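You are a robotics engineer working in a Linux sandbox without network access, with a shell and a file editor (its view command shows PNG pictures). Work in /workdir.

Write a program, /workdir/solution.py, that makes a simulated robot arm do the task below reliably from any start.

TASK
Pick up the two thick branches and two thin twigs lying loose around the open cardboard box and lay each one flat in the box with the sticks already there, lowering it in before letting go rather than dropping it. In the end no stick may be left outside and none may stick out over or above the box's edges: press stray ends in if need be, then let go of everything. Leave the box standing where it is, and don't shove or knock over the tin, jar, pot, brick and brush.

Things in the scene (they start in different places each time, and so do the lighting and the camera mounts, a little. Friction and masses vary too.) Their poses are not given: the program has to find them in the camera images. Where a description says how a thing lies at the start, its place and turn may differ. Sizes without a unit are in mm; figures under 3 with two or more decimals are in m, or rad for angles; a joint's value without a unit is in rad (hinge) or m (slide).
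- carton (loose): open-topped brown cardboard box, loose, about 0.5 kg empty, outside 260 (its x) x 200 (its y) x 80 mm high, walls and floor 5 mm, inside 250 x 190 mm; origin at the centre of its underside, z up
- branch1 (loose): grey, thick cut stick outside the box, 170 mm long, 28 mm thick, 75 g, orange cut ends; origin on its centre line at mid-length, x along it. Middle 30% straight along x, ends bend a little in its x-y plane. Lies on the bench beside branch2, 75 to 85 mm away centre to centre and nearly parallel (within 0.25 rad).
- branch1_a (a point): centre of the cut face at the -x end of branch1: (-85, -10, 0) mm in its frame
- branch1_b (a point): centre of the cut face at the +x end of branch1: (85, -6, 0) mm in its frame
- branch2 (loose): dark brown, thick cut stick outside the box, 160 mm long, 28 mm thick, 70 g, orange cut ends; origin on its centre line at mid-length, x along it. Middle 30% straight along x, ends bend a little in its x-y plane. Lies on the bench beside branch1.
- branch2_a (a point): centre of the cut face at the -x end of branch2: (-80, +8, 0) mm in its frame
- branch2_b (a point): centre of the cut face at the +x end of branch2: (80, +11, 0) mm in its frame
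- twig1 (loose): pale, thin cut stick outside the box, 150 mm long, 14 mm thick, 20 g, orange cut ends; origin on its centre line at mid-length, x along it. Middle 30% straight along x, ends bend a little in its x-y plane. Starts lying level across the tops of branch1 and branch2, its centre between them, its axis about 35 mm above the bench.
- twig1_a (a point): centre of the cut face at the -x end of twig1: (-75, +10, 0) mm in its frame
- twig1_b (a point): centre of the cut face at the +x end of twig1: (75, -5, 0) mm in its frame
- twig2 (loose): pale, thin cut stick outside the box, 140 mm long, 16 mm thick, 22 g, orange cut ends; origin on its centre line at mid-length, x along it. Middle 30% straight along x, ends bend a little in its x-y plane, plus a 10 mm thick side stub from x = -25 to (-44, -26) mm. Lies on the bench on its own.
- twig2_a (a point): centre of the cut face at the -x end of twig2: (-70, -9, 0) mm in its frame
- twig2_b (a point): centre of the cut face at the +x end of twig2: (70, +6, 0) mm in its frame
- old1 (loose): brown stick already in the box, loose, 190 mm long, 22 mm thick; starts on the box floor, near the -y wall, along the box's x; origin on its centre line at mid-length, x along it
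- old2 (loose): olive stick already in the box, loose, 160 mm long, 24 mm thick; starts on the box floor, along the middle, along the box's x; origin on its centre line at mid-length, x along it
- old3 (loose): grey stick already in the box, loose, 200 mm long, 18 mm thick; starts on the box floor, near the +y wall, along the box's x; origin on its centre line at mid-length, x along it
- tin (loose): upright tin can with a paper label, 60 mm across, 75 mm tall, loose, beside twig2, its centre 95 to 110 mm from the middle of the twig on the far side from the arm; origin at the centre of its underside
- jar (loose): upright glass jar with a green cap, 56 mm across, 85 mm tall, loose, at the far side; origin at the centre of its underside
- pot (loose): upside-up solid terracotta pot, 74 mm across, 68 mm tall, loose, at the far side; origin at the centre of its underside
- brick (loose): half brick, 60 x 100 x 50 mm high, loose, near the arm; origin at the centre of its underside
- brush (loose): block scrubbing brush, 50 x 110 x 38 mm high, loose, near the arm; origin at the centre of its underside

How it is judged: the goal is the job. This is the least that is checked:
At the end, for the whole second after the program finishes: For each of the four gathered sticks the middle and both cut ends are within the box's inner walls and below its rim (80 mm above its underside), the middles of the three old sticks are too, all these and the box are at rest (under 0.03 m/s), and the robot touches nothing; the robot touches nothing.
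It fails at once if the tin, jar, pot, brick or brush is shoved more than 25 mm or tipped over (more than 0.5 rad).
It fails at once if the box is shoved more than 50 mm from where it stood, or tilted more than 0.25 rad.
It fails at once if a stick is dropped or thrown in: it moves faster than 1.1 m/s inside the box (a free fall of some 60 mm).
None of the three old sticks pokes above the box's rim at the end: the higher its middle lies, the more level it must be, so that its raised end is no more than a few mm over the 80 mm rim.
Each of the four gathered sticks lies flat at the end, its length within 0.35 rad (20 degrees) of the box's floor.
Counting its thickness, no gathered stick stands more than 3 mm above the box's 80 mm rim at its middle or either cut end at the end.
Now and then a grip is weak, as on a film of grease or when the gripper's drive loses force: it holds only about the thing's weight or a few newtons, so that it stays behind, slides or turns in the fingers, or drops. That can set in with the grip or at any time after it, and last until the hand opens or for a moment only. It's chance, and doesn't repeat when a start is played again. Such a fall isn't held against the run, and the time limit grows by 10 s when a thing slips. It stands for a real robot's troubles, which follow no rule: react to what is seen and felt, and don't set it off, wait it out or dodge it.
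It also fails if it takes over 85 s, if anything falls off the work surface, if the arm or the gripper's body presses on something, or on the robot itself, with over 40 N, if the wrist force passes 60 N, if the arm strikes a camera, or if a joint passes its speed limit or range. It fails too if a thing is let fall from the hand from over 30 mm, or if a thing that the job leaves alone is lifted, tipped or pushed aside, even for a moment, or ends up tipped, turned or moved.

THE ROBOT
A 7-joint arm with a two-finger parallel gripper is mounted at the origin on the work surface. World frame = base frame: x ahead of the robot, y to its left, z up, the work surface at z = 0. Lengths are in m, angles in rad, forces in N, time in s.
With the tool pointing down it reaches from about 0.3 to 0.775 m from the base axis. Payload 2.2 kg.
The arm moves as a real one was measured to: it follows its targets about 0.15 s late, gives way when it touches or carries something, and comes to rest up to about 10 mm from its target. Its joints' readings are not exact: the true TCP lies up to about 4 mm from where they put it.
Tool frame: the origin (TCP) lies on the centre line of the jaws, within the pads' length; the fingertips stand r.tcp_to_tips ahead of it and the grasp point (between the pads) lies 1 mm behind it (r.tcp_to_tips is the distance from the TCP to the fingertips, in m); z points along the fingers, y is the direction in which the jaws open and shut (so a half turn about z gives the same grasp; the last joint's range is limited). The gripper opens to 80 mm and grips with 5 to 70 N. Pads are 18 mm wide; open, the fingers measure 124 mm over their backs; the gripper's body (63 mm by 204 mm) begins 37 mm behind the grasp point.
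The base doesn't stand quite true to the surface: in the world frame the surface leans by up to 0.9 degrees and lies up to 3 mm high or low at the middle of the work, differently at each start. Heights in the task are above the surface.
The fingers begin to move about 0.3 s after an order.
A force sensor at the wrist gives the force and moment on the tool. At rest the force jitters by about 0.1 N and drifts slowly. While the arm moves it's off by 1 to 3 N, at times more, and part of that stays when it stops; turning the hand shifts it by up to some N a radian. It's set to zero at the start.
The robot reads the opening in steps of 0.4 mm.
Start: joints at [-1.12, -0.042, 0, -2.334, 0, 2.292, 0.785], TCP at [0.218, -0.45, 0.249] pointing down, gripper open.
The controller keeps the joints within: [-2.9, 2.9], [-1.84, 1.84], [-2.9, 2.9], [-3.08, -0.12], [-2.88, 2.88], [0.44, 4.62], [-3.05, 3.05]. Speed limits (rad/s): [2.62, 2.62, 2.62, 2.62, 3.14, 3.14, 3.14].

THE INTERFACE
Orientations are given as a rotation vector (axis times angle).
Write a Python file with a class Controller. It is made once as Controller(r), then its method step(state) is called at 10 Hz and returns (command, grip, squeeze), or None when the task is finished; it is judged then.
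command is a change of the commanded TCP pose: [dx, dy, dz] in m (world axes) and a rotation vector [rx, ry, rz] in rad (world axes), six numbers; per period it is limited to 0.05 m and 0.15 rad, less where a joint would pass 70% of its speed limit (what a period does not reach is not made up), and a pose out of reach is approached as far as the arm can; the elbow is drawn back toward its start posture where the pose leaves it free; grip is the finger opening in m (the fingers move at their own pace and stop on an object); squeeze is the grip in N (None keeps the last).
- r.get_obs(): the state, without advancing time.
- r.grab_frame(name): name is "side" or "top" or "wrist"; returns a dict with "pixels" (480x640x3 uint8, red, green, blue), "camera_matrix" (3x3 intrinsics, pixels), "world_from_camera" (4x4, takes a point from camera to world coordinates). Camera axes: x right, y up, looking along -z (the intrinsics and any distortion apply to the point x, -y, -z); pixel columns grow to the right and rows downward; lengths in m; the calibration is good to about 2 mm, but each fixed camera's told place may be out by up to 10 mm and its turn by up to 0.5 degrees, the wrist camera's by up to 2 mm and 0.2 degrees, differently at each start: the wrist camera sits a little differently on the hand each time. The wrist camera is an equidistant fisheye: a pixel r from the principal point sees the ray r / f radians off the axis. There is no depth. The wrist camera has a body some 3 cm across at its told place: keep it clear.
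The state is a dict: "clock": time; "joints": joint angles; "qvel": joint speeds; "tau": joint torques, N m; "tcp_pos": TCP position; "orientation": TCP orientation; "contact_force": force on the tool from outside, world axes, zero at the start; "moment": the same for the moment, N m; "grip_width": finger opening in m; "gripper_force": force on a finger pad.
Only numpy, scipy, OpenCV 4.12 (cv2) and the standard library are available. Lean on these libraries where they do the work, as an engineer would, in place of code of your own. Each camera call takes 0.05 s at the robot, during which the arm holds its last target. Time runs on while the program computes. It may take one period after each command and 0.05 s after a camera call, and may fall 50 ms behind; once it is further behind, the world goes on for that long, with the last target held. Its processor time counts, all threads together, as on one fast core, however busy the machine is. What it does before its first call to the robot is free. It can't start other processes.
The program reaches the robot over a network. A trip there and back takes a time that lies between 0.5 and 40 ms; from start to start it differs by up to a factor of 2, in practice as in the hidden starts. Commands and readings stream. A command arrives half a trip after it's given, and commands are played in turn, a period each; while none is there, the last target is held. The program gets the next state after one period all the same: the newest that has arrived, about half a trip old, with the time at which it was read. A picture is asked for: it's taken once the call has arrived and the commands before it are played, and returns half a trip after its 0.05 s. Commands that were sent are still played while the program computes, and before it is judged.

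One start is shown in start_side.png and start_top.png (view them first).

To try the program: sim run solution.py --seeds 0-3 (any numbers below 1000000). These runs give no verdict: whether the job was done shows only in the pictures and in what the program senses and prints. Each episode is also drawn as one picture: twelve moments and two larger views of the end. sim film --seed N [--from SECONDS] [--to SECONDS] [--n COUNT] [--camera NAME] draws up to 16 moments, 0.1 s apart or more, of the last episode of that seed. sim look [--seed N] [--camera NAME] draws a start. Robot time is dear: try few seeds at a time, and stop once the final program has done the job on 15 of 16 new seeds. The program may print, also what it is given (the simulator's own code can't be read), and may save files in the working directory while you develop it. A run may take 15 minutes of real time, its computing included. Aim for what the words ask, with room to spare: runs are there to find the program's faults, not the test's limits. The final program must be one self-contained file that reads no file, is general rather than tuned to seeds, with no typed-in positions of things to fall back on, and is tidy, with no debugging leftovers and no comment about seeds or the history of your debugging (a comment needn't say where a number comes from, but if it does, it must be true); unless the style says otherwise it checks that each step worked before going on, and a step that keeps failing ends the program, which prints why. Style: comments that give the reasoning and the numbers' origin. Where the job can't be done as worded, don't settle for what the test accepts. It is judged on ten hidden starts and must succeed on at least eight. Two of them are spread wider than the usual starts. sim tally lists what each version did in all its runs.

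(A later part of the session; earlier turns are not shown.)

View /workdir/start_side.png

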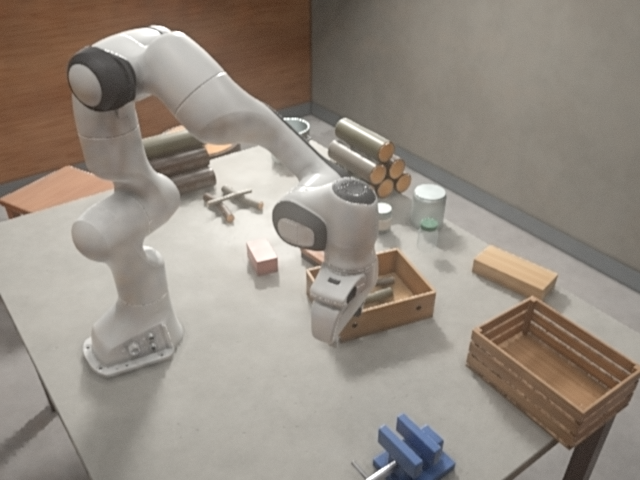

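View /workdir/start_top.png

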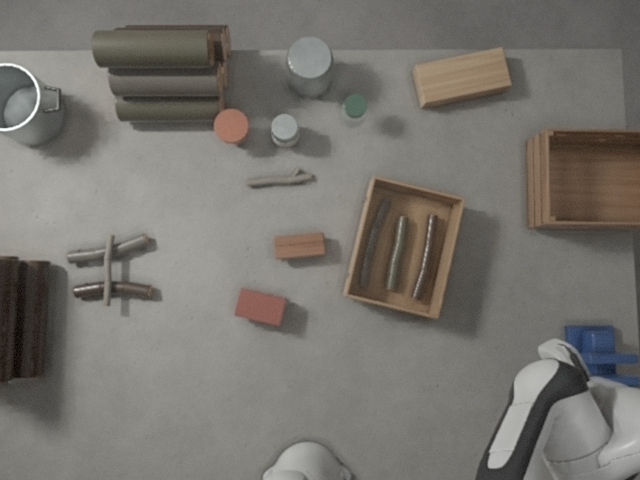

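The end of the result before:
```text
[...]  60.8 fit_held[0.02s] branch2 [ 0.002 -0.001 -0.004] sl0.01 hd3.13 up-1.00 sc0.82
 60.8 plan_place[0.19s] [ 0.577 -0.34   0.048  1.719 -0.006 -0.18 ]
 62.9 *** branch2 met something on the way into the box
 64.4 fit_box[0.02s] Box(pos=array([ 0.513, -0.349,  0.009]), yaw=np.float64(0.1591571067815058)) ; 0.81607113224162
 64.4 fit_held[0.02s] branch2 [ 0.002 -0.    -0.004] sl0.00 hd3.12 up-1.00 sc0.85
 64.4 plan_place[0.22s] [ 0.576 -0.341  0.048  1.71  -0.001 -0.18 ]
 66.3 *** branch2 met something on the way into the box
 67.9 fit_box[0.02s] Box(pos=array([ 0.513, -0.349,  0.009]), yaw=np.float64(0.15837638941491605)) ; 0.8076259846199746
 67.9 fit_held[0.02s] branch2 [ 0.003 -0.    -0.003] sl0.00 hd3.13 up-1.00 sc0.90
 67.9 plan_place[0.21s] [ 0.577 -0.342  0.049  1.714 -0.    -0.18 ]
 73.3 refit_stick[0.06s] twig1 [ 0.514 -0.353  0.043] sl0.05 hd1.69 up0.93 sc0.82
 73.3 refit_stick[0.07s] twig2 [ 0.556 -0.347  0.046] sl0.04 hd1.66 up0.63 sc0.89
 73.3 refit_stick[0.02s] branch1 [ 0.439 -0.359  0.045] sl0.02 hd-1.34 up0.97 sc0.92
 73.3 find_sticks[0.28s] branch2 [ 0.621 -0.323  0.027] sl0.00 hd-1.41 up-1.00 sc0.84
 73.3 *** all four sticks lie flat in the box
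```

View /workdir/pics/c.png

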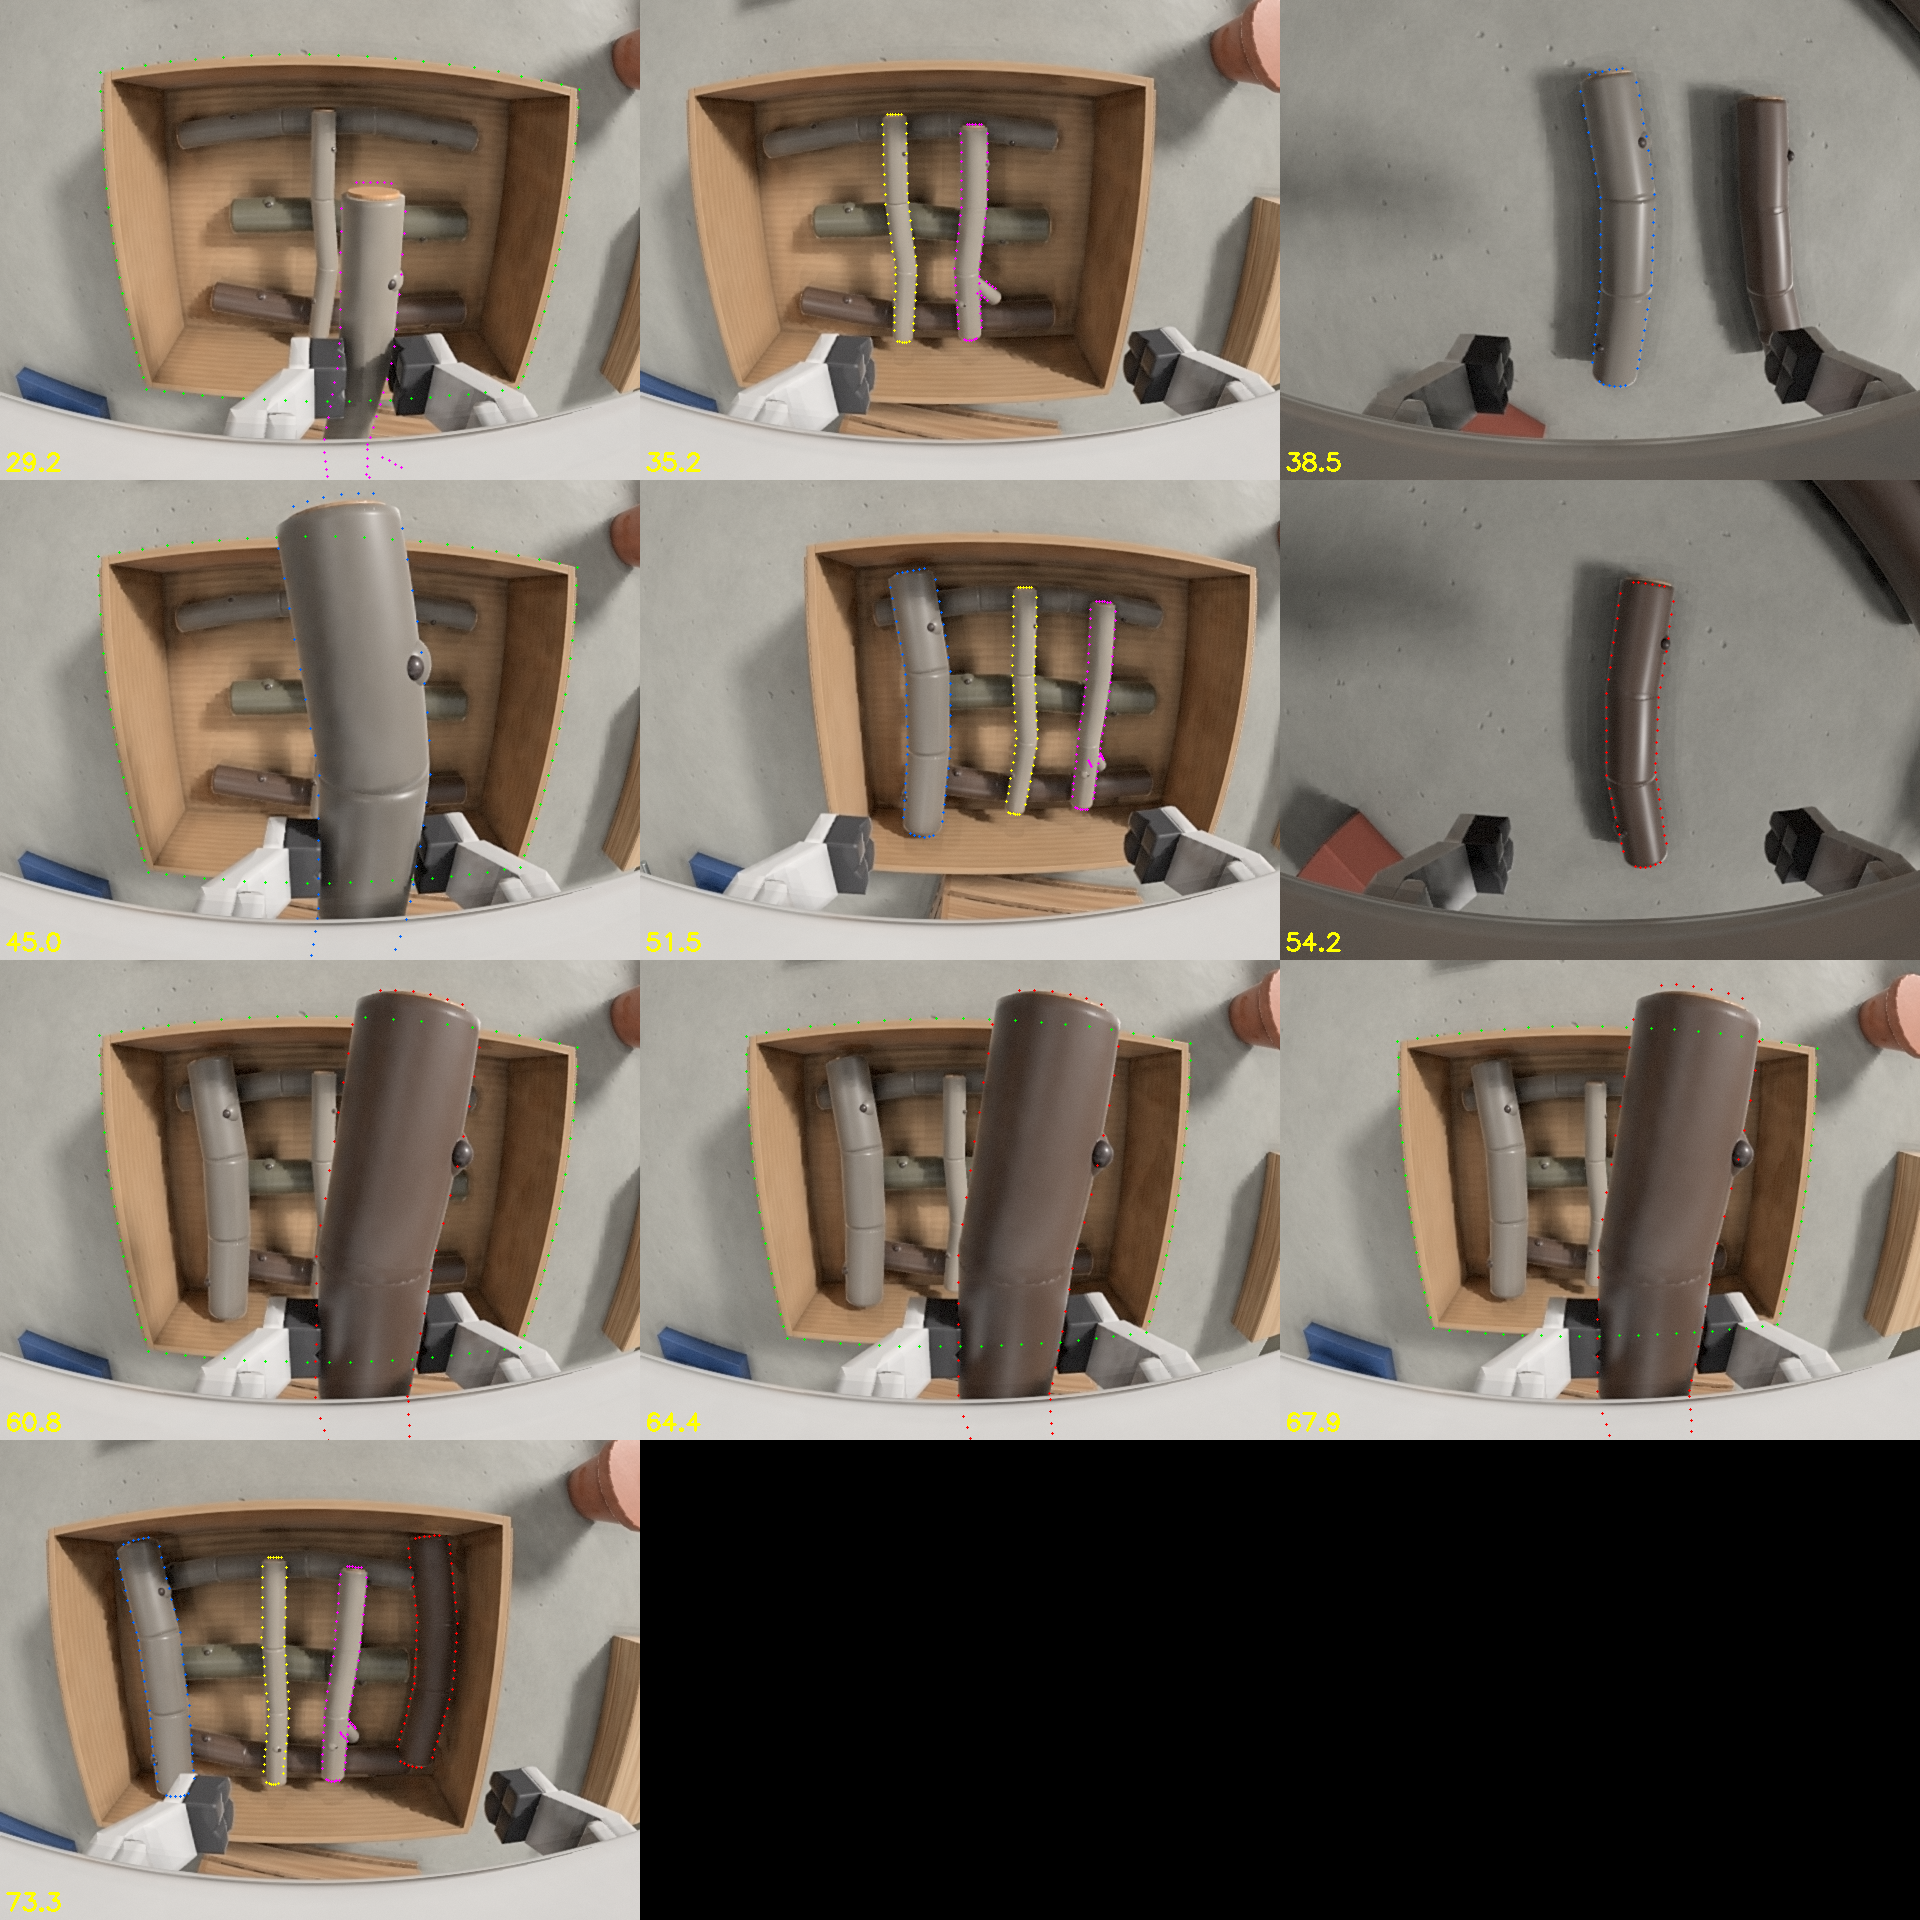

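```bash
cd /workdir && cat > /tmp/e.py <<'E'
from ed import Ed
e=Ed()
e.between('def stick_distance','def shortfall','''def stick_distance(points, sticks):
    """How near points come to the sticks on their way straight down to where they are."""
    nearest = np.full(points.shape[:-1], 1.0)
    for stick in sticks:
        spine = stick.spine()
        gap, i = cKDTree(spine[:, :2]).query(points[..., :2], distance_upper_bound=0.05)
        above = np.maximum(points[..., 2] - spine[i % len(spine), 2], 0)
        nearest = np.minimum(nearest, np.hypot(gap, above) - stick.kind.radius)
    return nearest


''')
e.rep('for t in (0, back)])','for t in (0, back / 2, back)])')
e.rep('def plan_place(held, box, support, others, hand_yaw):','def plan_place(held, box, support, others, hand_yaw, blocked):')
e.rep('''    outward beyond that stick, or it goes on over the ends of the other two.
''','''    outward beyond that stick, or it goes on over the ends of the other two. Places near the
    `blocked` poses, where the hand has met something, are avoided.
''')
e.rep('''    fingers = finger_points(2 * kind.radius + 0.012)

    def crowding(i):
        body, tips = (carry_points(p, poses[i, :3], R[i]) for p in (BODY, fingers))
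''','''    for pose in blocked:
        cost += 30 * (np.linalg.norm(poses[:, :2] - pose[:2], axis=-1) < 0.010)
    fingers = (finger_points(2 * kind.radius), finger_points(2 * kind.radius + RELEASE))

    def crowding(i):
        body, shut, parted = (carry_points(p, poses[i, :3], R[i]) for p in (BODY, *fingers))
''')
e.rep("np.concatenate([body, tips], 1))","np.concatenate([body, parted], 1))")
e.rep("+ 0.5 * shortfall(stick_distance(tips, others), 0.005)","+ 0.5 * shortfall(stick_distance(shut, others), 0.007)")
e.rep("TRIES = 5 ","RELEASE = 0.012                 # how far the jaws part in the box, where neighbours lie close\nTRIES = 5 ")
e.rep('arm.state["grip_width"] + 0.012)','arm.state["grip_width"] + RELEASE)')
e.rep('''    def choose_place(self, held):
        pose = plan_place(held, self.box, self.support, self.others(held.kind), self.arm.pose[3])
''','''    def choose_place(self, held, blocked):
        pose = plan_place(held, self.box, self.support, self.others(held.kind), self.arm.pose[3],
                          blocked)
''')
e.rep("arm, kind = self.arm, held.kind\n","arm, kind, blocked = self.arm, held.kind, []\n")
e.rep("self.choose_place(held)","self.choose_place(held, blocked)")
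e.rep('''into the box")
            arm.squeeze = SQUEEZE
''','''into the box")
            blocked.append(pose)
            arm.squeeze = SQUEEZE
''')
e.save()
E
PYTHONPATH=dev python3 /tmp/e.py; cd dev; cat > d3.py <<'E'
from lib import *
for f in sorted(glob.glob('/workdir/data/run_*.pkl')):
    R=pickle.load(open(f,'rb'))
    for name,a,o,t in R['calls']:
        if name!='plan_place': continue
        a=de(R,a); t0=time.process_time(); n=plan_place(*a[:5],[]); dt=time.process_time()-t0
        b=a[1]; X=lambda p:round(1000*((p[:3]-b.pos)@rot_z(b.yaw))[0])
        print(f[14:],'%.1f %.2fs'%(t,dt),a[0].kind.name,'x',X(n),'z %.3f skew %.2f roll %.2f'%(n[2]-b.pos[2],wrap(n[3]-b.yaw-np.pi/2,np.pi),n[5]),'was',X(o),'others',[X(s.pos) for s in a[3] if b.holds(s)])
E
python3 d3.py; cat > d4.py <<'E'
from lib import *
ims=[]
for f in sorted(glob.glob('/workdir/data/run_*.pkl')+glob.glob('/workdir/data/old/run_*.pkl')):
    R=pickle.load(open(f,'rb'))
    for name,a,o,t in R['calls']:
        if name!='fit_held': continue
        v,h=de(R,a); n=fit_held(v,h)
        pos,Rm,_=v.hand; first=fit_stick([v], h.out_of_frame(pos,Rm), GRIPPED, pos, Rm, 14, 0.3)
        if n.score<.7 or n.slope()>.15:
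            print(f[14:],t,short(h),'->',short(n),'first %.2f'%first.score); draw(v,n.out_of_frame(pos,Rm)); ims.append(v.im)
mosaic(ims,4,f=.75)
E
python3 d4.py
```

View /workdir/pics/c.png

```text
run_12470.pkl 10.5 0.05s twig1 x -11 z 0.036 skew 0.10 roll 0.06 was -11 others []
run_12470.pkl 12.9 0.04s twig1 x -11 z 0.036 skew 0.09 roll 0.06 was -11 others []
run_12470.pkl 27.4 0.04s twig2 x 25 z 0.042 skew -0.05 roll -0.12 was 29 others [-10]
run_12470.pkl 29.2 0.04s twig2 x 24 z 0.045 skew -0.00 roll -0.12 was 28 others [-10]
run_12470.pkl 42.6 0.04s branch1 x -68 z 0.043 skew -0.02 roll 0.18 was -68 others [-10, 34]
run_12470.pkl 45.0 0.04s branch1 x -68 z 0.042 skew -0.02 roll 0.18 was -68 others [-10, 34]
run_12470.pkl 58.4 0.12s branch2 x 77 z 0.044 skew -0.02 roll 0.12 was 63 others [-9, 37, -72]
run_12470.pkl 60.8 0.19s branch2 x 81 z 0.040 skew -0.01 roll 0.24 was 65 others [-9, 37, -72]
run_12470.pkl 64.4 0.18s branch2 x 81 z 0.041 skew -0.02 roll 0.24 was 64 others [-9, 37, -71]
run_12470.pkl 67.9 0.18s branch2 x 81 z 0.041 skew -0.01 roll 0.24 was 64 others [-9, 37, -71]
run_18134.pkl 10.2 0.04s twig1 x 11 z 0.036 skew 0.10 roll 0.06 was 11 others []
run_18134.pkl 12.6 0.03s twig1 x 10 z 0.036 skew 0.11 roll 0.00 was 10 others []
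run_18134.pkl 37.8 0.04s twig2 x -13 z 0.037 skew 0.02 roll -0.06 was -21 others [21]
run_18134.pkl 39.3 0.04s twig2 x -12 z 0.049 skew -0.04 roll -0.06 was -15 others [21]
run_18134.pkl 53.8 0.04s branch1 x 64 z 0.044 skew -0.02 roll -0.12 was 68 others [22, -21]
run_18134.pkl 56.3 0.05s branch1 x 64 z 0.046 skew -0.03 roll -0.12 was 68 others [22, -20]
run_18134.pkl 68.7 0.04s branch2 x -69 z 0.044 skew -0.02 roll 0.18 was -69 others [22, -23, 107]
run_18134.pkl 71.1 0.05s branch2 x -69 z 0.045 skew -0.02 roll 0.18 was -69 others [22, -23, 108]
run_26915.pkl 11.4 0.04s twig1 x 11 z 0.036 skew 0.10 roll -0.06 was 11 others []
run_26915.pkl 13.4 0.04s twig1 x 11 z 0.036 skew 0.09 roll -0.06 was 11 others []
run_26915.pkl 36.1 0.06s twig2 x -21 z 0.039 skew -0.11 roll 0.18 was -21 others [22]
run_26915.pkl 37.3 0.05s twig2 x -20 z 0.042 skew -0.11 roll 0.18 was -20 others [22]
run_26915.pkl 50.9 0.05s branch1 x -60 z 0.044 skew -0.02 roll 0.12 was -60 others [23, -11]
run_26915.pkl 53.8 0.05s branch1 x -64 z 0.044 skew -0.03 roll 0.12 was -64 others [22, -12]
run_26915.pkl 66.9 0.04s branch2 x 65 z 0.044 skew -0.02 roll -0.18 was 69 others [23, -11, -106]
run_26915.pkl 69.6 0.04s branch2 x 69 z 0.040 skew -0.02 roll -0.18 was 69 others [23, -11, -106]
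run_33027.pkl 10.2 0.04s twig1 x -11 z 0.036 skew 0.10 roll 0.06 was -11 others []
run_33027.pkl 12.4 0.04s twig1 x -11 z 0.036 skew 0.10 roll 0.06 was -11 others []
run_33027.pkl 25.2 0.05s twig2 x 23 z 0.037 skew 0.02 roll -0.12 was 27 others [-18]
run_33027.pkl 26.4 0.05s twig2 x 22 z 0.039 skew 0.04 roll -0.12 was 22 others [-19]
run_33027.pkl 38.5 0.04s branch1 x 68 z 0.044 skew -0.02 roll -0.12 was 72 others [-19, 24]
run_33027.pkl 40.8 0.04s branch1 x 68 z 0.045 skew -0.02 roll -0.12 was 72 others [-19, 24]
run_33027.pkl 53.1 0.04s branch2 x -65 z 0.044 skew -0.02 roll 0.12 was -65 others [-19, 23, 107]
run_33027.pkl 55.1 0.04s branch2 x -65 z 0.042 skew -0.02 roll 0.18 was -69 others [-19, 23, 107]
run_35882.pkl 8.7 0.04s twig1 x 11 z 0.036 skew 0.10 roll -0.06 was 11 others []
run_35882.pkl 11.3 0.04s twig1 x 13 z 0.034 skew -0.00 roll 0.00 was 13 others []
run_35882.pkl 23.9 0.04s twig2 x -25 z 0.037 skew -0.05 roll 0.18 was -29 others [13]
run_35882.pkl 25.7 0.06s twig2 x -27 z 0.036 skew 0.01 roll 0.18 was -31 others [13]
run_35882.pkl 37.8 0.05s branch1 x 60 z 0.044 skew -0.02 roll -0.12 was 60 others [13, -41]
run_35882.pkl 39.9 0.05s branch1 x 65 z 0.044 skew -0.02 roll -0.12 was 65 others [13, -41]
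run_35882.pkl 52.2 0.30s branch2 x -65 z 0.059 skew -0.02 roll -0.06 was 36 others [12, -44, 83]
run_35882.pkl 54.3 0.28s branch2 x -86 z 0.036 skew 0.56 roll 0.18 was -51 others [12, -43, 83]
run_52184.pkl 10.3 0.04s twig1 x 11 z 0.036 skew 0.10 roll -0.06 was 11 others []
run_52184.pkl 12.4 0.04s twig1 x 12 z 0.040 skew 0.10 roll -0.06 was 12 others []
run_52184.pkl 25.4 0.04s twig2 x -20 z 0.042 skew 0.04 roll 0.12 was -20 others [22]
run_52184.pkl 26.9 0.04s twig2 x -18 z 0.046 skew 0.12 roll 0.06 was -18 others [22]
run_52184.pkl 39.7 0.04s branch1 x -64 z 0.044 skew -0.02 roll 0.12 was -64 others [23, -15]
run_52184.pkl 41.5 0.04s branch1 x -63 z 0.045 skew -0.04 roll 0.12 was -63 others [23, -15]
run_52184.pkl 61.0 0.04s branch2 x 65 z 0.044 skew -0.02 roll -0.12 was 69 others [24, -13, -105]
run_52184.pkl 63.9 0.04s branch2 x 66 z 0.043 skew -0.02 roll -0.18 was 70 others [24, -13, -105]
old/run_05119.pkl 24.2417 twig2 [-0.028 -0.003 -0.   ] sl0.00 hd0.02 up-1.00 sc0.00 -> twig2 [-0.035 -0.003  0.   ] sl0.03 hd0.04 up-1.00 sc0.50 first 0.50
old/run_08121.pkl 27.85 twig2 [0.021 0.002 0.   ] sl0.02 hd-0.02 up-1.00 sc0.00 -> twig2 [-0.009  0.003 -0.007] sl0.63 hd-0.35 up-0.64 sc0.49 first -0.30
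old/run_09472.pkl 24.4583 twig2 [-0.021 -0.001  0.   ] sl0.00 hd-0.05 up-1.00 sc0.00 -> twig2 [-0.023 -0.002  0.002] sl0.02 hd-0.02 up-1.00 sc0.53 first 0.53
old/run_29190.pkl 27.5417 twig2 [-0.028 -0.003  0.001] sl0.01 hd0.02 up-0.99 sc0.00 -> twig2 [-0.033 -0.003  0.004] sl0.03 hd0.04 up-0.99 sc0.56 first 0.56
old/run_33027.pkl 25.8917 twig2 [-0.021 -0.002  0.   ] sl0.01 hd3.13 up-1.00 sc0.00 -> twig2 [-0.002  0.003 -0.003] sl0.43 hd2.91 up-0.76 sc0.35 first 0.21
old/run_38185.pkl 25.9 twig2 [-0.021 -0.002  0.   ] sl0.02 hd3.13 up-1.00 sc0.00 -> twig2 [-0.012  0.012  0.007] sl0.31 hd2.62 up-0.91 sc0.45 first -0.00
old/run_52786.pkl 10.2083 twig2 [-0.028 -0.003  0.   ] sl0.01 hd0.02 up-1.00 sc0.00 -> twig2 [-0.034 -0.004  0.002] sl0.01 hd0.06 up-1.00 sc0.55 first 0.55
old/run_59234.pkl 25.6583 twig2 [-0.014 -0.     0.   ] sl0.00 hd-0.11 up-1.00 sc0.00 -> twig2 [-0.022 -0.     0.003] sl0.05 hd-0.02 up-0.99 sc0.68 first 0.68
old/run_61412.pkl 23.0167 twig2 [ 0.021  0.001 -0.   ] sl0.00 hd3.10 up-1.00 sc0.00 -> twig2 [0.022 0.002 0.003] sl0.04 hd-3.14 up-1.00 sc0.61 first 0.61
run_18134.pkl 39.3333 twig2 [-0.035 -0.003  0.   ] sl0.02 hd0.02 up-1.00 sc0.00 -> twig2 [-0.02  -0.001  0.02 ] sl0.37 hd-0.04 up-0.93 sc0.78 first 0.55
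run_26915.pkl 37.3 twig2 [-0.    -0.     0.001] sl0.25 hd-0.11 up-0.96 sc0.00 -> twig2 [-0.001 -0.     0.004] sl0.28 hd-0.11 up-0.96 sc0.83 first 0.83
run_33027.pkl 26.4167 twig2 [ 0.028  0.003 -0.   ] sl0.01 hd-3.13 up-1.00 sc0.00 -> twig2 [0.029 0.003 0.003] sl0.03 hd-3.10 up-1.00 sc0.65 first 0.65
run_35882.pkl 25.725 twig2 [ 0.021  0.001 -0.   ] sl0.01 hd3.10 up-0.99 sc0.00 -> twig2 [ 0.023  0.    -0.   ] sl0.02 hd-3.13 up-0.98 sc0.57 first 0.57
run_52184.pkl 26.85 twig2 [-0.035 -0.003 -0.003] sl0.24 hd0.04 up-0.97 sc0.00 -> twig2 [-0.037 -0.007 -0.002] sl0.29 hd0.12 up-0.96 sc0.52 first 0.52
```

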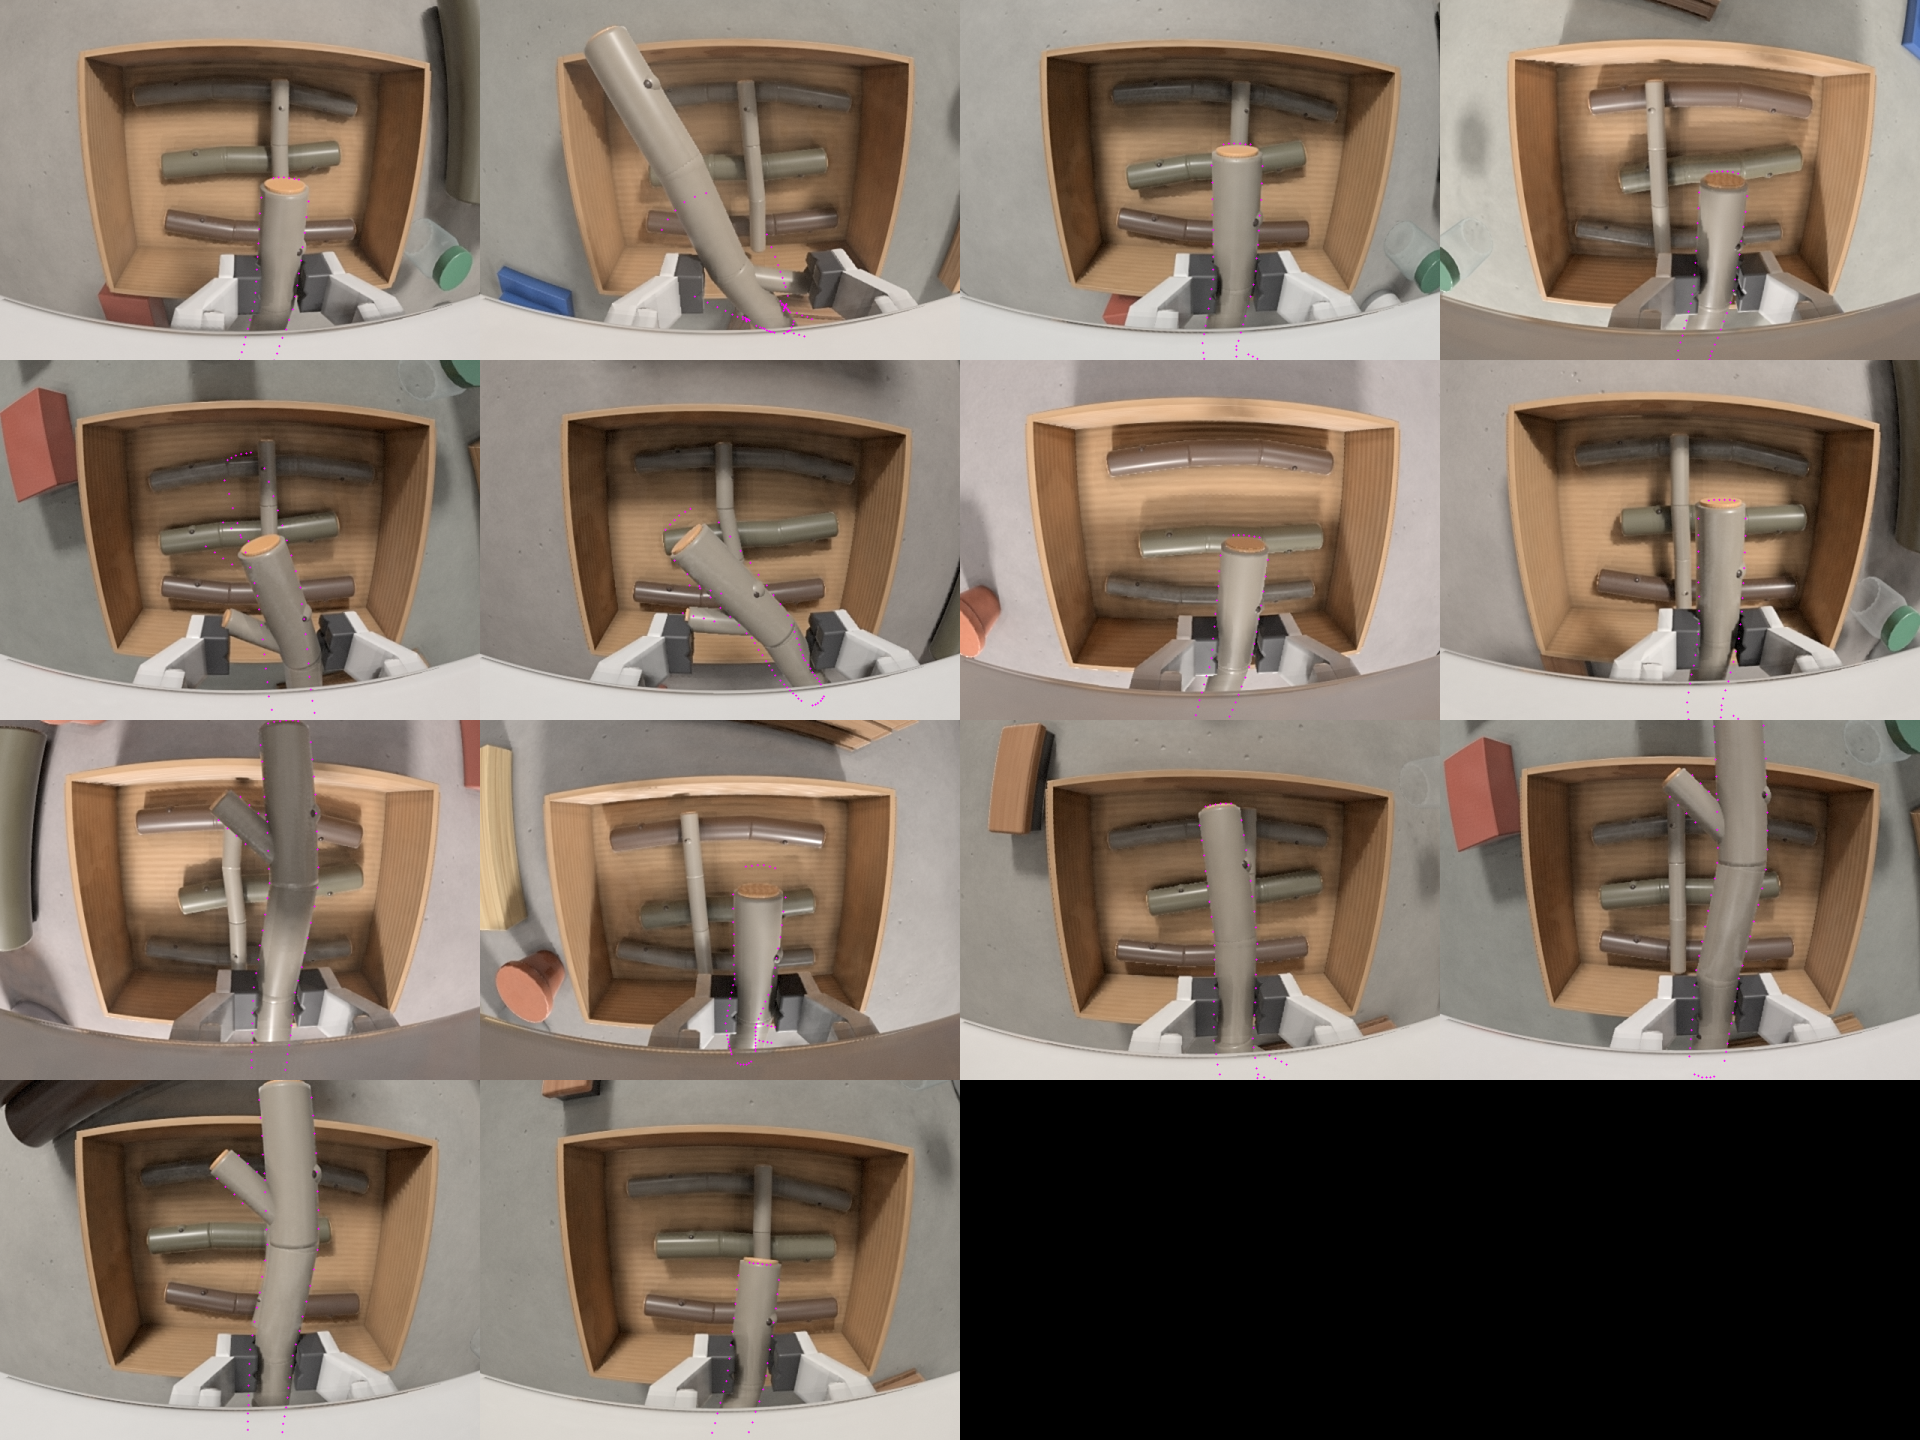

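```bash
cd /workdir && cat > /tmp/e.py <<'E'
from ed import Ed
e=Ed()
e.rep('''            if other.score > fit.score + 0.1:
''','''            # Whatever it did, it must still pass between the 18 mm pads.
            between = np.linalg.norm(other.spine()[:21] - pos, axis=-1).min() < 0.010
            if between and other.score > fit.score + 0.15:
''')
e.rep('''    cost = (((abs(x) - (0.060 if kind.thick else 0.017)) / 0.010) ** 2''','''    # As its stub sinks between the old sticks, twig2 rolls some 10 mm that way.
    ends_at = x + 0.010 * kind.stub * np.sign((spine[:, -1] - spine[:, 10]) @ rot_z(box.yaw)[:, 0])
    cost = (((abs(ends_at) - (0.060 if kind.thick else 0.017)) / 0.010) ** 2''')
e.save()
E
PYTHONPATH=dev python3 /tmp/e.py; cd dev; python3 d3.py | grep twig2; python3 d4.py | grep 18134;  cut -c1-200 ../data/run_18134.txt | sed -n 8,24p; cat t6.py
```

```text
run_12470.pkl 27.4 0.08s twig2 x 25 z 0.042 skew -0.05 roll -0.12 was 29 others [-10]
run_12470.pkl 29.2 0.06s twig2 x 20 z 0.045 skew -0.00 roll -0.12 was 28 others [-10]
run_18134.pkl 37.8 0.04s twig2 x -13 z 0.037 skew 0.02 roll -0.06 was -21 others [21]
run_18134.pkl 39.3 0.04s twig2 x -9 z 0.049 skew -0.04 roll 0.00 was -15 others [21]
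run_26915.pkl 36.1 0.06s twig2 x -28 z 0.040 skew -0.11 roll 0.24 was -21 others [22]
run_26915.pkl 37.3 0.06s twig2 x -20 z 0.042 skew -0.11 roll 0.18 was -20 others [22]
run_33027.pkl 25.2 0.05s twig2 x 23 z 0.037 skew 0.02 roll -0.12 was 27 others [-18]
run_33027.pkl 26.4 0.05s twig2 x 22 z 0.039 skew 0.04 roll -0.12 was 22 others [-19]
run_35882.pkl 23.9 0.08s twig2 x -25 z 0.037 skew -0.05 roll 0.18 was -29 others [13]
run_35882.pkl 25.7 0.09s twig2 x -27 z 0.036 skew 0.01 roll 0.18 was -31 others [13]
run_52184.pkl 25.4 0.05s twig2 x -20 z 0.042 skew 0.04 roll 0.12 was -20 others [22]
run_52184.pkl 26.9 0.05s twig2 x -18 z 0.046 skew 0.12 roll 0.06 was -18 others [22]
run_18134.pkl 39.3333 twig2 [-0.035 -0.003  0.   ] sl0.02 hd0.02 up-1.00 sc0.00 -> twig2 [-0.029 -0.001 -0.002] sl0.02 hd-0.03 up-1.00 sc0.55 first 0.55
 12.6 plan_place[0.05s] [ 0.595 -0.337  0.041 -1.274 -0.026  0.   ]
 17.9 middle_span[0.00s] -0.0879999999999999 ; 0.0720000000000001
 17.9 find_sticks[0.24s] twig1 [ 0.605 -0.334  0.039] sl0.04 hd-1.33 up0.11 sc0.95
 19.6 find_sticks[0.16s] twig2 [0.624 0.128 0.016] sl0.00 hd-0.14 up1.00 sc0.95
 19.6 plan_grasp[0.04s] pose [ 0.644  0.123  0.018  0.436 -0.25   0.   ] open 0.054 held twig2 [-0.021 -0.001 -0.004] sl0.25 hd-0.05 up-0.97 sc0.00
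 21.7 refit_stick[0.02s] twig2 [0.623 0.127 0.014] sl0.00 hd-0.14 up1.00 sc0.92
 21.7 plan_grasp[0.04s] None
 21.7 plan_grasp[0.06s] pose [0.639 0.129 0.016 3.609 0.25  0.   ] open 0.064 held twig2 [ 0.021  0.001 -0.003] sl0.25 hd3.09 up-0.97 sc0.00
 21.7 plan_grasp[0.04s] pose [ 0.706  0.113  0.016 -0.38   0.25   0.   ] open 0.042 held twig2 [-0.047 -0.003  0.014] sl0.25 hd0.02 up-0.97 sc0.00
 21.7 plan_grasp[0.02s] pose [ 0.717  0.112  0.014 -0.38   0.     0.   ] open 0.042 held twig2 [-0.035 -0.003  0.   ] sl0.00 hd0.02 up-1.00 sc0.00
 21.7 plan_grasp[0.04s] pose [ 0.639  0.13   0.016  1.732 -0.25   0.   ] open 0.060 held twig2 [0.013 0.    0.006] sl0.25 hd3.03 up-0.97 sc0.00
 21.7 plan_grasp[0.02s] pose [0.639 0.12  0.014 1.749 0.    0.   ] open 0.076 held twig2 [0.028 0.003 0.   ] sl0.00 hd-3.13 up-1.00 sc0.00
 21.7 plan_grasp[0.04s] None
 21.7 plan_grasp[0.04s] pose [0.635 0.115 0.019 0.495 0.    0.1  ] open 0.076 held twig2 [-0.042 -0.002  0.005] sl0.00 hd0.01 up-1.00 sc0.00
 21.7 plan_push[0.46s] [[ 0.566  0.103  0.023 -0.35  -0.4    0.   ]
 [ 0.576  0.172  0.023 -0.35  -0.4    0.   ]]
 28.3 *** twig2: there was no room to grasp it, so it was pushed aside
# offline grasp feasibility for twig2 on the saved start pictures (twig located in the top view next to the tin)
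from lib import *
ims=[]
for n,f in enumerate(sorted(glob.glob('data/start_*.pkl'))):
    d=pickle.load(open(f,'rb')); v=View(d['top']); v.im=d['top']['pixels'][...,::-1].copy()
    try: sc=Scene(v)
    except GiveUp as e: print(n,e); continue
    tin=sc.things['tin'][0]
    a,r,dy=combinations(np.arange(0,6.28,0.03),np.arange(0.092,0.114,0.002),np.arange(-.3,.31,.05)).T
    pos=np.c_[tin+r[:,None]*np.c_[np.cos(a),np.sin(a)],0*a+0.008]; R=rot_z(a-np.pi/2+dy)
    P,O=silhouette(TWIG2,pos,R,v.eye,12)
    sco=np.minimum(np.tanh((v.read(v.tint,P-0.006*O,0)-v.read(v.tint,P+0.006*O,0))/0.04),0.8).mean(1)-3*np.maximum(0,v.read(v.warm,P-0.006*O,0).mean(1)-0.1)
    i=sco.argmax(); s=Stick(TWIG2,pos[i],R[i])
    t=time.process_time(); g=plan_grasp(s,sc,sc.box,[],0.0,0.0); t=time.process_time()-t
    draw(v,s)
    if g is None:
        t=time.process_time(); print(n,'NONE',plan_push(s,sc,sc.box,[],0.,0.),time.process_time()-t)
    else:
        H=carry_points(np.vstack([BODY,finger_points(g.opening)]),g.pose[:3],tool_axes(g.pose)); dots(v,H,(0,255,0))
        sw=g.held.out_of_frame(g.pose[:3],tool_axes(g.pose))
        print(n,'sc%.2f t%.2f clr %.0f swing %.0f s %.0f skew %.2f open %.0f z %.1f pitch/roll %s'%(sco[i],t,1e3*sc.distance(H,sc.box,0).min(),1e3*(sc.distance(sw.spine(),sc.box,0).min()-.008),1e3*np.linalg.norm(g.held.pos),wrap(heading(sw.direction())-heading(s.direction())),g.opening*1e3,g.pose[2]*1e3,g.pose[4:]))
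    for name,(xy,yaw,half,rr,h) in sc.things.items():
        m=abs(rect_distance(BENCH,xy,yaw,half)-rr)<0.002; dots(v,np.c_[BENCH[m],np.full(m.sum(),h)][::2],(255,255,0) if name!='tin' else (0,0,255))
    dots(v,rim_points(sc.box)[0],(255,0,0))
    for p in sc.sites[:3]: cv2.circle(v.im,tuple(np.int32(v.project(np.r_[p,0.01]))),5,(0,255,255),1)
    cv2.putText(v.im,str(n),(45,380),0,0.8,(0,255,255),2); ims.append(v.im[80:390,40:600])
mosaic(ims[24:48],4,'pics/m0.png',.85); mosaic(ims[48:],4,'pics/m1.png',.85)
```

```bash
cd /workdir/dev; grep -n -B4 -A2 '\*\*\*' ../data/run_52184.txt ../data/old/run_52184.txt | cut -c1-200; cat trace.py; python3 trace.py 52184 50.5 54.5
```

```text
../data/run_52184.txt-30- 47.1 find_sticks[0.30s] branch1 [ 0.384 -0.268  0.023] sl0.02 hd1.35 up-0.93 sc0.80
../data/run_52184.txt-31- 47.1 plan_grasp[0.02s] pose [0.404 0.321 0.014 1.553 0.    0.   ] open 0.048 held branch2 [0. 0. 0.] sl0.01 hd-0.02 up-1.00 sc0.00
../data/run_52184.txt-32- 49.7 refit_stick[0.02s] branch2 [0.403 0.312 0.015] sl0.00 hd1.57 up1.00 sc0.96
../data/run_52184.txt-33- 49.7 plan_grasp[0.03s] pose [0.403 0.312 0.015 1.555 0.    0.   ] open 0.048 held branch2 [0. 0. 0.] sl0.00 hd-0.02 up-1.00 sc0.00
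../data/run_52184.txt:34: 53.4 *** branch2: it slipped from the fingers
../data/run_52184.txt-35- 55.7 find_sticks[0.67s] branch2 [0.404 0.316 0.019] sl0.02 hd1.56 up1.00 sc0.95
../data/run_52184.txt-36- 55.7 plan_grasp[0.04s] pose [0.404 0.316 0.019 1.544 0.    0.   ] open 0.048 held branch2 [0. 0. 0.] sl0.02 hd-0.02 up-1.00 sc0.00
--
../data/run_52184.txt-43- 69.2 refit_stick[0.02s] twig1 [ 0.514 -0.293  0.037] sl0.01 hd-1.75 up0.07 sc0.95
../data/run_52184.txt-44- 69.2 refit_stick[0.03s] twig2 [ 0.479 -0.285  0.039] sl0.04 hd1.37 up0.72 sc0.91
../data/run_52184.txt-45- 69.2 refit_stick[0.06s] branch1 [ 0.384 -0.268  0.022] sl0.02 hd1.34 up-0.99 sc0.76
../data/run_52184.txt-46- 69.2 find_sticks[0.29s] branch2 [ 0.549 -0.3    0.04 ] sl0.04 hd1.35 up0.70 sc0.76
../data/run_52184.txt:47: 69.2 *** all four sticks lie flat in the box
--
../data/old/run_52184.txt-8- 12.3 plan_place[0.04s] [ 0.507 -0.289  0.042  1.454  0.012 -0.12 ]
../data/old/run_52184.txt-9- 17.7 find_sticks[0.27s] twig1 [ 0.518 -0.294  0.036] sl0.01 hd-1.76 up0.36 sc0.95
../data/old/run_52184.txt-10- 19.1 find_sticks[0.17s] twig2 [ 0.587 -0.006  0.014] sl0.01 hd1.83 up1.00 sc0.96
../data/old/run_52184.txt-11- 19.1 plan_grasp[0.38s] None
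../data/old/run_52184.txt:12: 19.1 *** twig2: there is no room for the hand around it
../data/old/run_52184.txt-13- 19.1 plan_grasp[0.02s] pose [ 0.483  0.308  0.016  1.556 -0.     0.   ] open 0.048 held branch1 [0. 0. 0.] sl0.04 hd-0.02 up-1.00 sc0.00
../data/old/run_52184.txt-14- 21.1 refit_stick[0.02s] branch1 [0.481 0.306 0.018] sl0.01 hd1.57 up1.00 sc0.93
--
../data/old/run_52184.txt-21- 34.1 find_sticks[0.36s] branch1 [ 0.425 -0.272  0.037] sl0.04 hd-1.77 up0.37 sc0.84
../data/old/run_52184.txt-22- 34.1 plan_grasp[0.02s] pose [ 0.404  0.317  0.019  1.549 -0.     0.   ] open 0.048 held branch2 [0. 0. 0.] sl0.01 hd-0.02 up-1.00 sc0.00
../data/old/run_52184.txt-23- 38.2 refit_stick[0.02s] branch2 [0.403 0.312 0.015] sl0.00 hd1.57 up1.00 sc0.96
../data/old/run_52184.txt-24- 38.2 plan_grasp[0.02s] pose [ 0.403  0.312  0.015  1.555 -0.     0.   ] open 0.048 held branch2 [0. 0. 0.] sl0.00 hd-0.02 up-1.00 sc0.00
../data/old/run_52184.txt:25: 42.1 *** branch2: it slipped from the fingers
../data/old/run_52184.txt-26- 44.4 find_sticks[0.56s] branch2 [0.403 0.311 0.019] sl0.01 hd1.58 up1.00 sc0.95
../data/old/run_52184.txt-27- 44.4 plan_grasp[0.01s] pose [0.403 0.311 0.019 1.558 0.    0.   ] open 0.048 held branch2 [0. 0. 0.] sl0.01 hd-0.02 up-1.00 sc0.00
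--
../data/old/run_52184.txt-33- 52.3 plan_place[0.09s] [ 0.564 -0.304  0.045  1.336  0.021 -0.18 ]
../data/old/run_52184.txt-34- 57.8 refit_stick[0.02s] twig1 [ 0.521 -0.295  0.036] sl0.01 hd-1.76 up0.12 sc0.96
../data/old/run_52184.txt-35- 57.8 refit_stick[0.02s] branch1 [ 0.424 -0.273  0.04 ] sl0.01 hd-1.77 up0.69 sc0.84
../data/old/run_52184.txt-36- 57.8 find_sticks[0.27s] branch2 [ 0.557 -0.3    0.038] sl0.01 hd1.35 up0.86 sc0.70
../data/old/run_52184.txt:37: 57.8 *** giving up: twig2: there is no room for the hand around it
from lib import *
R=load(sys.argv[1]); t0,t1=(float(x) for x in sys.argv[2:4])
for st,p,tr,op in R['log']:
    if t0<=st['clock']<=t1: print('%.2f'%st['clock'],p,'err',np.round((st['tcp_pos']-p[:3])*1e3,1),'trim',np.round(tr[:3]*1e3,1),'F',np.round(st['contact_force'],1),'op %.3f w %.4f gf %.1f'%(op,st['grip_width'],st['gripper_force']))
50.51 [0.403 0.312 0.073 1.555 0.    0.   ] err [ 0.5 -0.2 31.5] trim [ 2.5  4.1 -2.4] F [ 1.2 -0.4  1.7] op 0.048 w 0.0480 gf 0.0
50.61 [0.403 0.312 0.06  1.555 0.    0.   ] err [-1.4 -0.4 35.2] trim [ 2.9  4.2 -2.4] F [-0.4  0.1  1.1] op 0.048 w 0.0480 gf 0.0
50.71 [0.403 0.312 0.047 1.555 0.    0.   ] err [-2.7 -0.9 35.3] trim [ 3.5  4.5 -2.4] F [ 0.6 -0.9  0.5] op 0.048 w 0.0480 gf 0.0
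50.81 [0.403 0.312 0.037 1.555 0.    0.   ] err [-3.4 -1.7 30.7] trim [ 4.4  4.9 -2.4] F [ 2.3 -1.5 -0.2] op 0.048 w 0.0480 gf 0.0
50.91 [0.403 0.312 0.036 1.555 0.    0.   ] err [-4.  -2.7 18.1] trim [ 5.4  5.6 -2.4] F [ 1.4 -0.5 -0.4] op 0.048 w 0.0480 gf 0.0
51.01 [0.403 0.312 0.035 1.555 0.    0.   ] err [-3.4 -2.6  7.7] trim [ 6.3  6.2 -2.4] F [ 0.6 -2.1 -0.6] op 0.048 w 0.0480 gf 0.0
51.11 [0.403 0.312 0.03  1.555 0.    0.   ] err [-1.7 -1.3  5.7] trim [ 6.7  6.5 -2.4] F [ 1.  -0.3 -0.7] op 0.048 w 0.0480 gf 0.0
51.21 [0.403 0.312 0.027 1.555 0.    0.   ] err [0.6 0.5 7.1] trim [ 6.5  6.4 -2.4] F [ 1.5 -0.7 -0.4] op 0.048 w 0.0480 gf 0.0
51.31 [0.403 0.312 0.025 1.555 0.    0.   ] err [1.7 1.3 9.5] trim [ 6.1  6.1 -2.4] F [ 0.8 -1.   0.8] op 0.048 w 0.0480 gf 0.0
51.41 [0.403 0.312 0.022 1.555 0.    0.   ] err [ 1.5  1.  10.1] trim [ 5.7  5.8 -2.4] F [ 1.5 -0.7  0.5] op 0.048 w 0.0480 gf 0.0
51.51 [0.403 0.312 0.019 1.555 0.    0.   ] err [0.9 0.4 9.5] trim [ 5.5  5.7 -2.4] F [ 0.7 -1.1  0.4] op 0.048 w 0.0480 gf 0.0
51.61 [0.403 0.312 0.016 1.555 0.    0.   ] err [ 0.6 -0.1  8.9] trim [ 5.4  5.8 -2.4] F [ 0.5 -1.1  0.6] op 0.048 w 0.0480 gf 0.0
51.71 [0.403 0.312 0.015 1.555 0.    0.   ] err [ 0.6 -0.4  7.1] trim [ 5.2  5.9 -2.4] F [ 1.3 -1.1  0.3] op 0.048 w 0.0480 gf 0.0
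51.81 [0.403 0.312 0.015 1.555 0.    0.   ] err [ 0.6 -0.5  4.5] trim [ 5.2  5.9 -2.4] F [ 0.9 -0.1  0.5] op 0.048 w 0.0480 gf 0.0
51.91 [0.403 0.312 0.015 1.555 0.    0.   ] err [ 0.7 -0.5  2.3] trim [ 5.2  5.9 -2.4] F [ 0.5 -1.3 -0. ] op 0.048 w 0.0480 gf 0.0
52.01 [0.403 0.312 0.015 1.555 0.    0.   ] err [ 1.  -0.4  1.3] trim [ 5.2  5.9 -2.4] F [ 1.  -0.7 -0.2] op 0.048 w 0.0480 gf 0.0
52.11 [0.403 0.312 0.015 1.555 0.    0.   ] err [ 1.3 -0.2  1.3] trim [ 5.2  5.9 -2.4] F [ 1.2 -1.1  0.7] op 0.000 w 0.0480 gf 0.0
52.21 [0.403 0.312 0.015 1.555 0.    0.   ] err [ 1.5 -0.1  1.4] trim [ 5.2  5.9 -2.4] F [ 1.1 -0.8  0.6] op 0.000 w 0.0480 gf 0.0
52.31 [0.403 0.312 0.015 1.555 0.    0.   ] err [ 1.6 -0.1  1.4] trim [ 5.2  5.9 -2.4] F [ 1.5 -0.8  0.3] op 0.000 w 0.0480 gf 0.0
52.41 [0.403 0.312 0.015 1.555 0.    0.   ] err [ 1.6 -0.2  1.3] trim [ 5.2  5.9 -2.4] F [ 1.3 -0.6  0.3] op 0.000 w 0.0480 gf 0.0
52.51 [0.403 0.312 0.015 1.555 0.    0.   ] err [ 1.5 -0.2  1.3] trim [ 5.2  5.9 -2.4] F [ 1.2 -0.8  0.2] op 0.000 w 0.0420 gf 0.0
52.61 [0.403 0.312 0.015 1.555 0.    0.   ] err [ 1.5 -0.1  1.3] trim [ 5.2  5.9 -2.4] F [ 1.2 -0.6  0.2] op 0.000 w 0.0321 gf 0.0
52.71 [0.403 0.312 0.015 1.555 0.    0.   ] err [ 1.5 -0.1  1.3] trim [ 5.2  5.9 -2.4] F [ 0.9 -0.9  0.7] op 0.000 w 0.0272 gf 30.0
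52.81 [0.403 0.312 0.019 1.555 0.    0.   ] err [ 1.5 -0.  -2.7] trim [ 1.7  2.  -0.8] F [ 1.1 -0.9  0.7] op 0.000 w 0.0272 gf 30.0
52.91 [0.403 0.312 0.027 1.555 0.    0.   ] err [  1.6  -0.  -10.7] trim [-1.7 -2.   0.8] F [ 1.7 -0.9  0.3] op 0.000 w 0.0280 gf 4.4
53.01 [0.403 0.312 0.039 1.555 0.    0.   ] err [  1.6  -0.1 -22.7] trim [-5.2 -5.9  2.4] F [ 1.  -0.8 -0.2] op 0.000 w 0.0280 gf 3.8
53.11 [0.403 0.312 0.055 1.555 0.    0.   ] err [  2.2   0.  -37.3] trim [-5.8 -5.9  2.4] F [ 0.7 -0.2 -0.8] op 0.000 w 0.0280 gf 3.8
53.21 [0.403 0.312 0.075 1.555 0.    0.   ] err [  2.7  -1.3 -50.7] trim [-6.4 -5.5  2.4] F [ 0.4 -0.5 -1.9] op 0.000 w 0.0280 gf 3.8
53.31 [0.403 0.312 0.095 1.555 0.    0.   ] err [  4.   -2.5 -56.2] trim [-7.4 -4.9  2.4] F [ 1.6 -1.  -0.9] op 0.000 w 0.0193 gf 0.0
53.41 [0.403 0.312 0.099 1.555 0.    0.   ] err [  4.9  -1.9 -39.5] trim [-2.5 -1.6  0.8] F [ 0.2 -1.  -2. ] op 0.000 w 0.0034 gf 0.0
53.51 [0.403 0.312 0.107 1.555 0.    0.   ] err [  4.1  -0.8 -24.9] trim [ 2.5  1.6 -0.8] F [1.2 1.1 1.2] op 0.000 w 0.0004 gf 0.0
53.61 [0.403 0.312 0.119 1.555 0.    0.   ] err [  3.6  -0.3 -19.8] trim [ 7.4  4.9 -2.4] F [ 1.5 -1.1  2.1] op 0.000 w 0.0004 gf 0.0
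53.71 [0.403 0.312 0.135 1.555 0.    0.   ] err [  4.8   0.4 -28.7] trim [ 6.2  4.8 -2.4] F [ 0.8  0.1 -0.8] op 0.000 w 0.0004 gf 0.0
53.81 [0.403 0.312 0.155 1.555 0.    0.   ] err [  6.9   1.9 -45.3] trim [ 4.5  4.3 -2.4] F [ 0.9 -0.3 -0.5] op 0.000 w 0.0004 gf 0.0
53.91 [0.403 0.312 0.169 1.555 0.    0.   ] err [ 10.3   4.2 -51.4] trim [ 1.9  3.3 -2.4] F [ 0.5  0.  -0.9] op 0.000 w 0.0004 gf 0.0
54.01 [0.403 0.312 0.17  1.555 0.    0.   ] err [ 12.5   5.5 -36.6] trim [-1.2  1.9 -2.4] F [ 1.7 -0.6 -0.6] op 0.000 w 0.0004 gf 0.0
54.11 [0.398 0.312 0.175 1.555 0.    0.   ] err [ 16.9   5.2 -21.6] trim [-0.7  1.2 -1.4] F [ 2.3 -1.6  0.7] op 0.080 w 0.0004 gf 0.0
54.21 [0.388 0.311 0.185 1.555 0.    0.   ] err [ 23.6   3.7 -17.5] trim [-0.4  0.7 -0.8] F [3.2 0.6 1. ] op 0.080 w 0.0004 gf 0.0
54.31 [0.378 0.311 0.195 1.555 0.    0.   ] err [ 28.7   2.4 -23.1] trim [-0.3  0.4 -0.5] F [0.9 0.1 1.1] op 0.080 w 0.0004 gf 0.0
54.41 [0.373 0.311 0.2   1.555 0.    0.   ] err [ 27.6   2.1 -25.7] trim [-0.2  0.2 -0.3] F [ 1.4 -1.  -0.7] op 0.080 w 0.0004 gf 0.0
```

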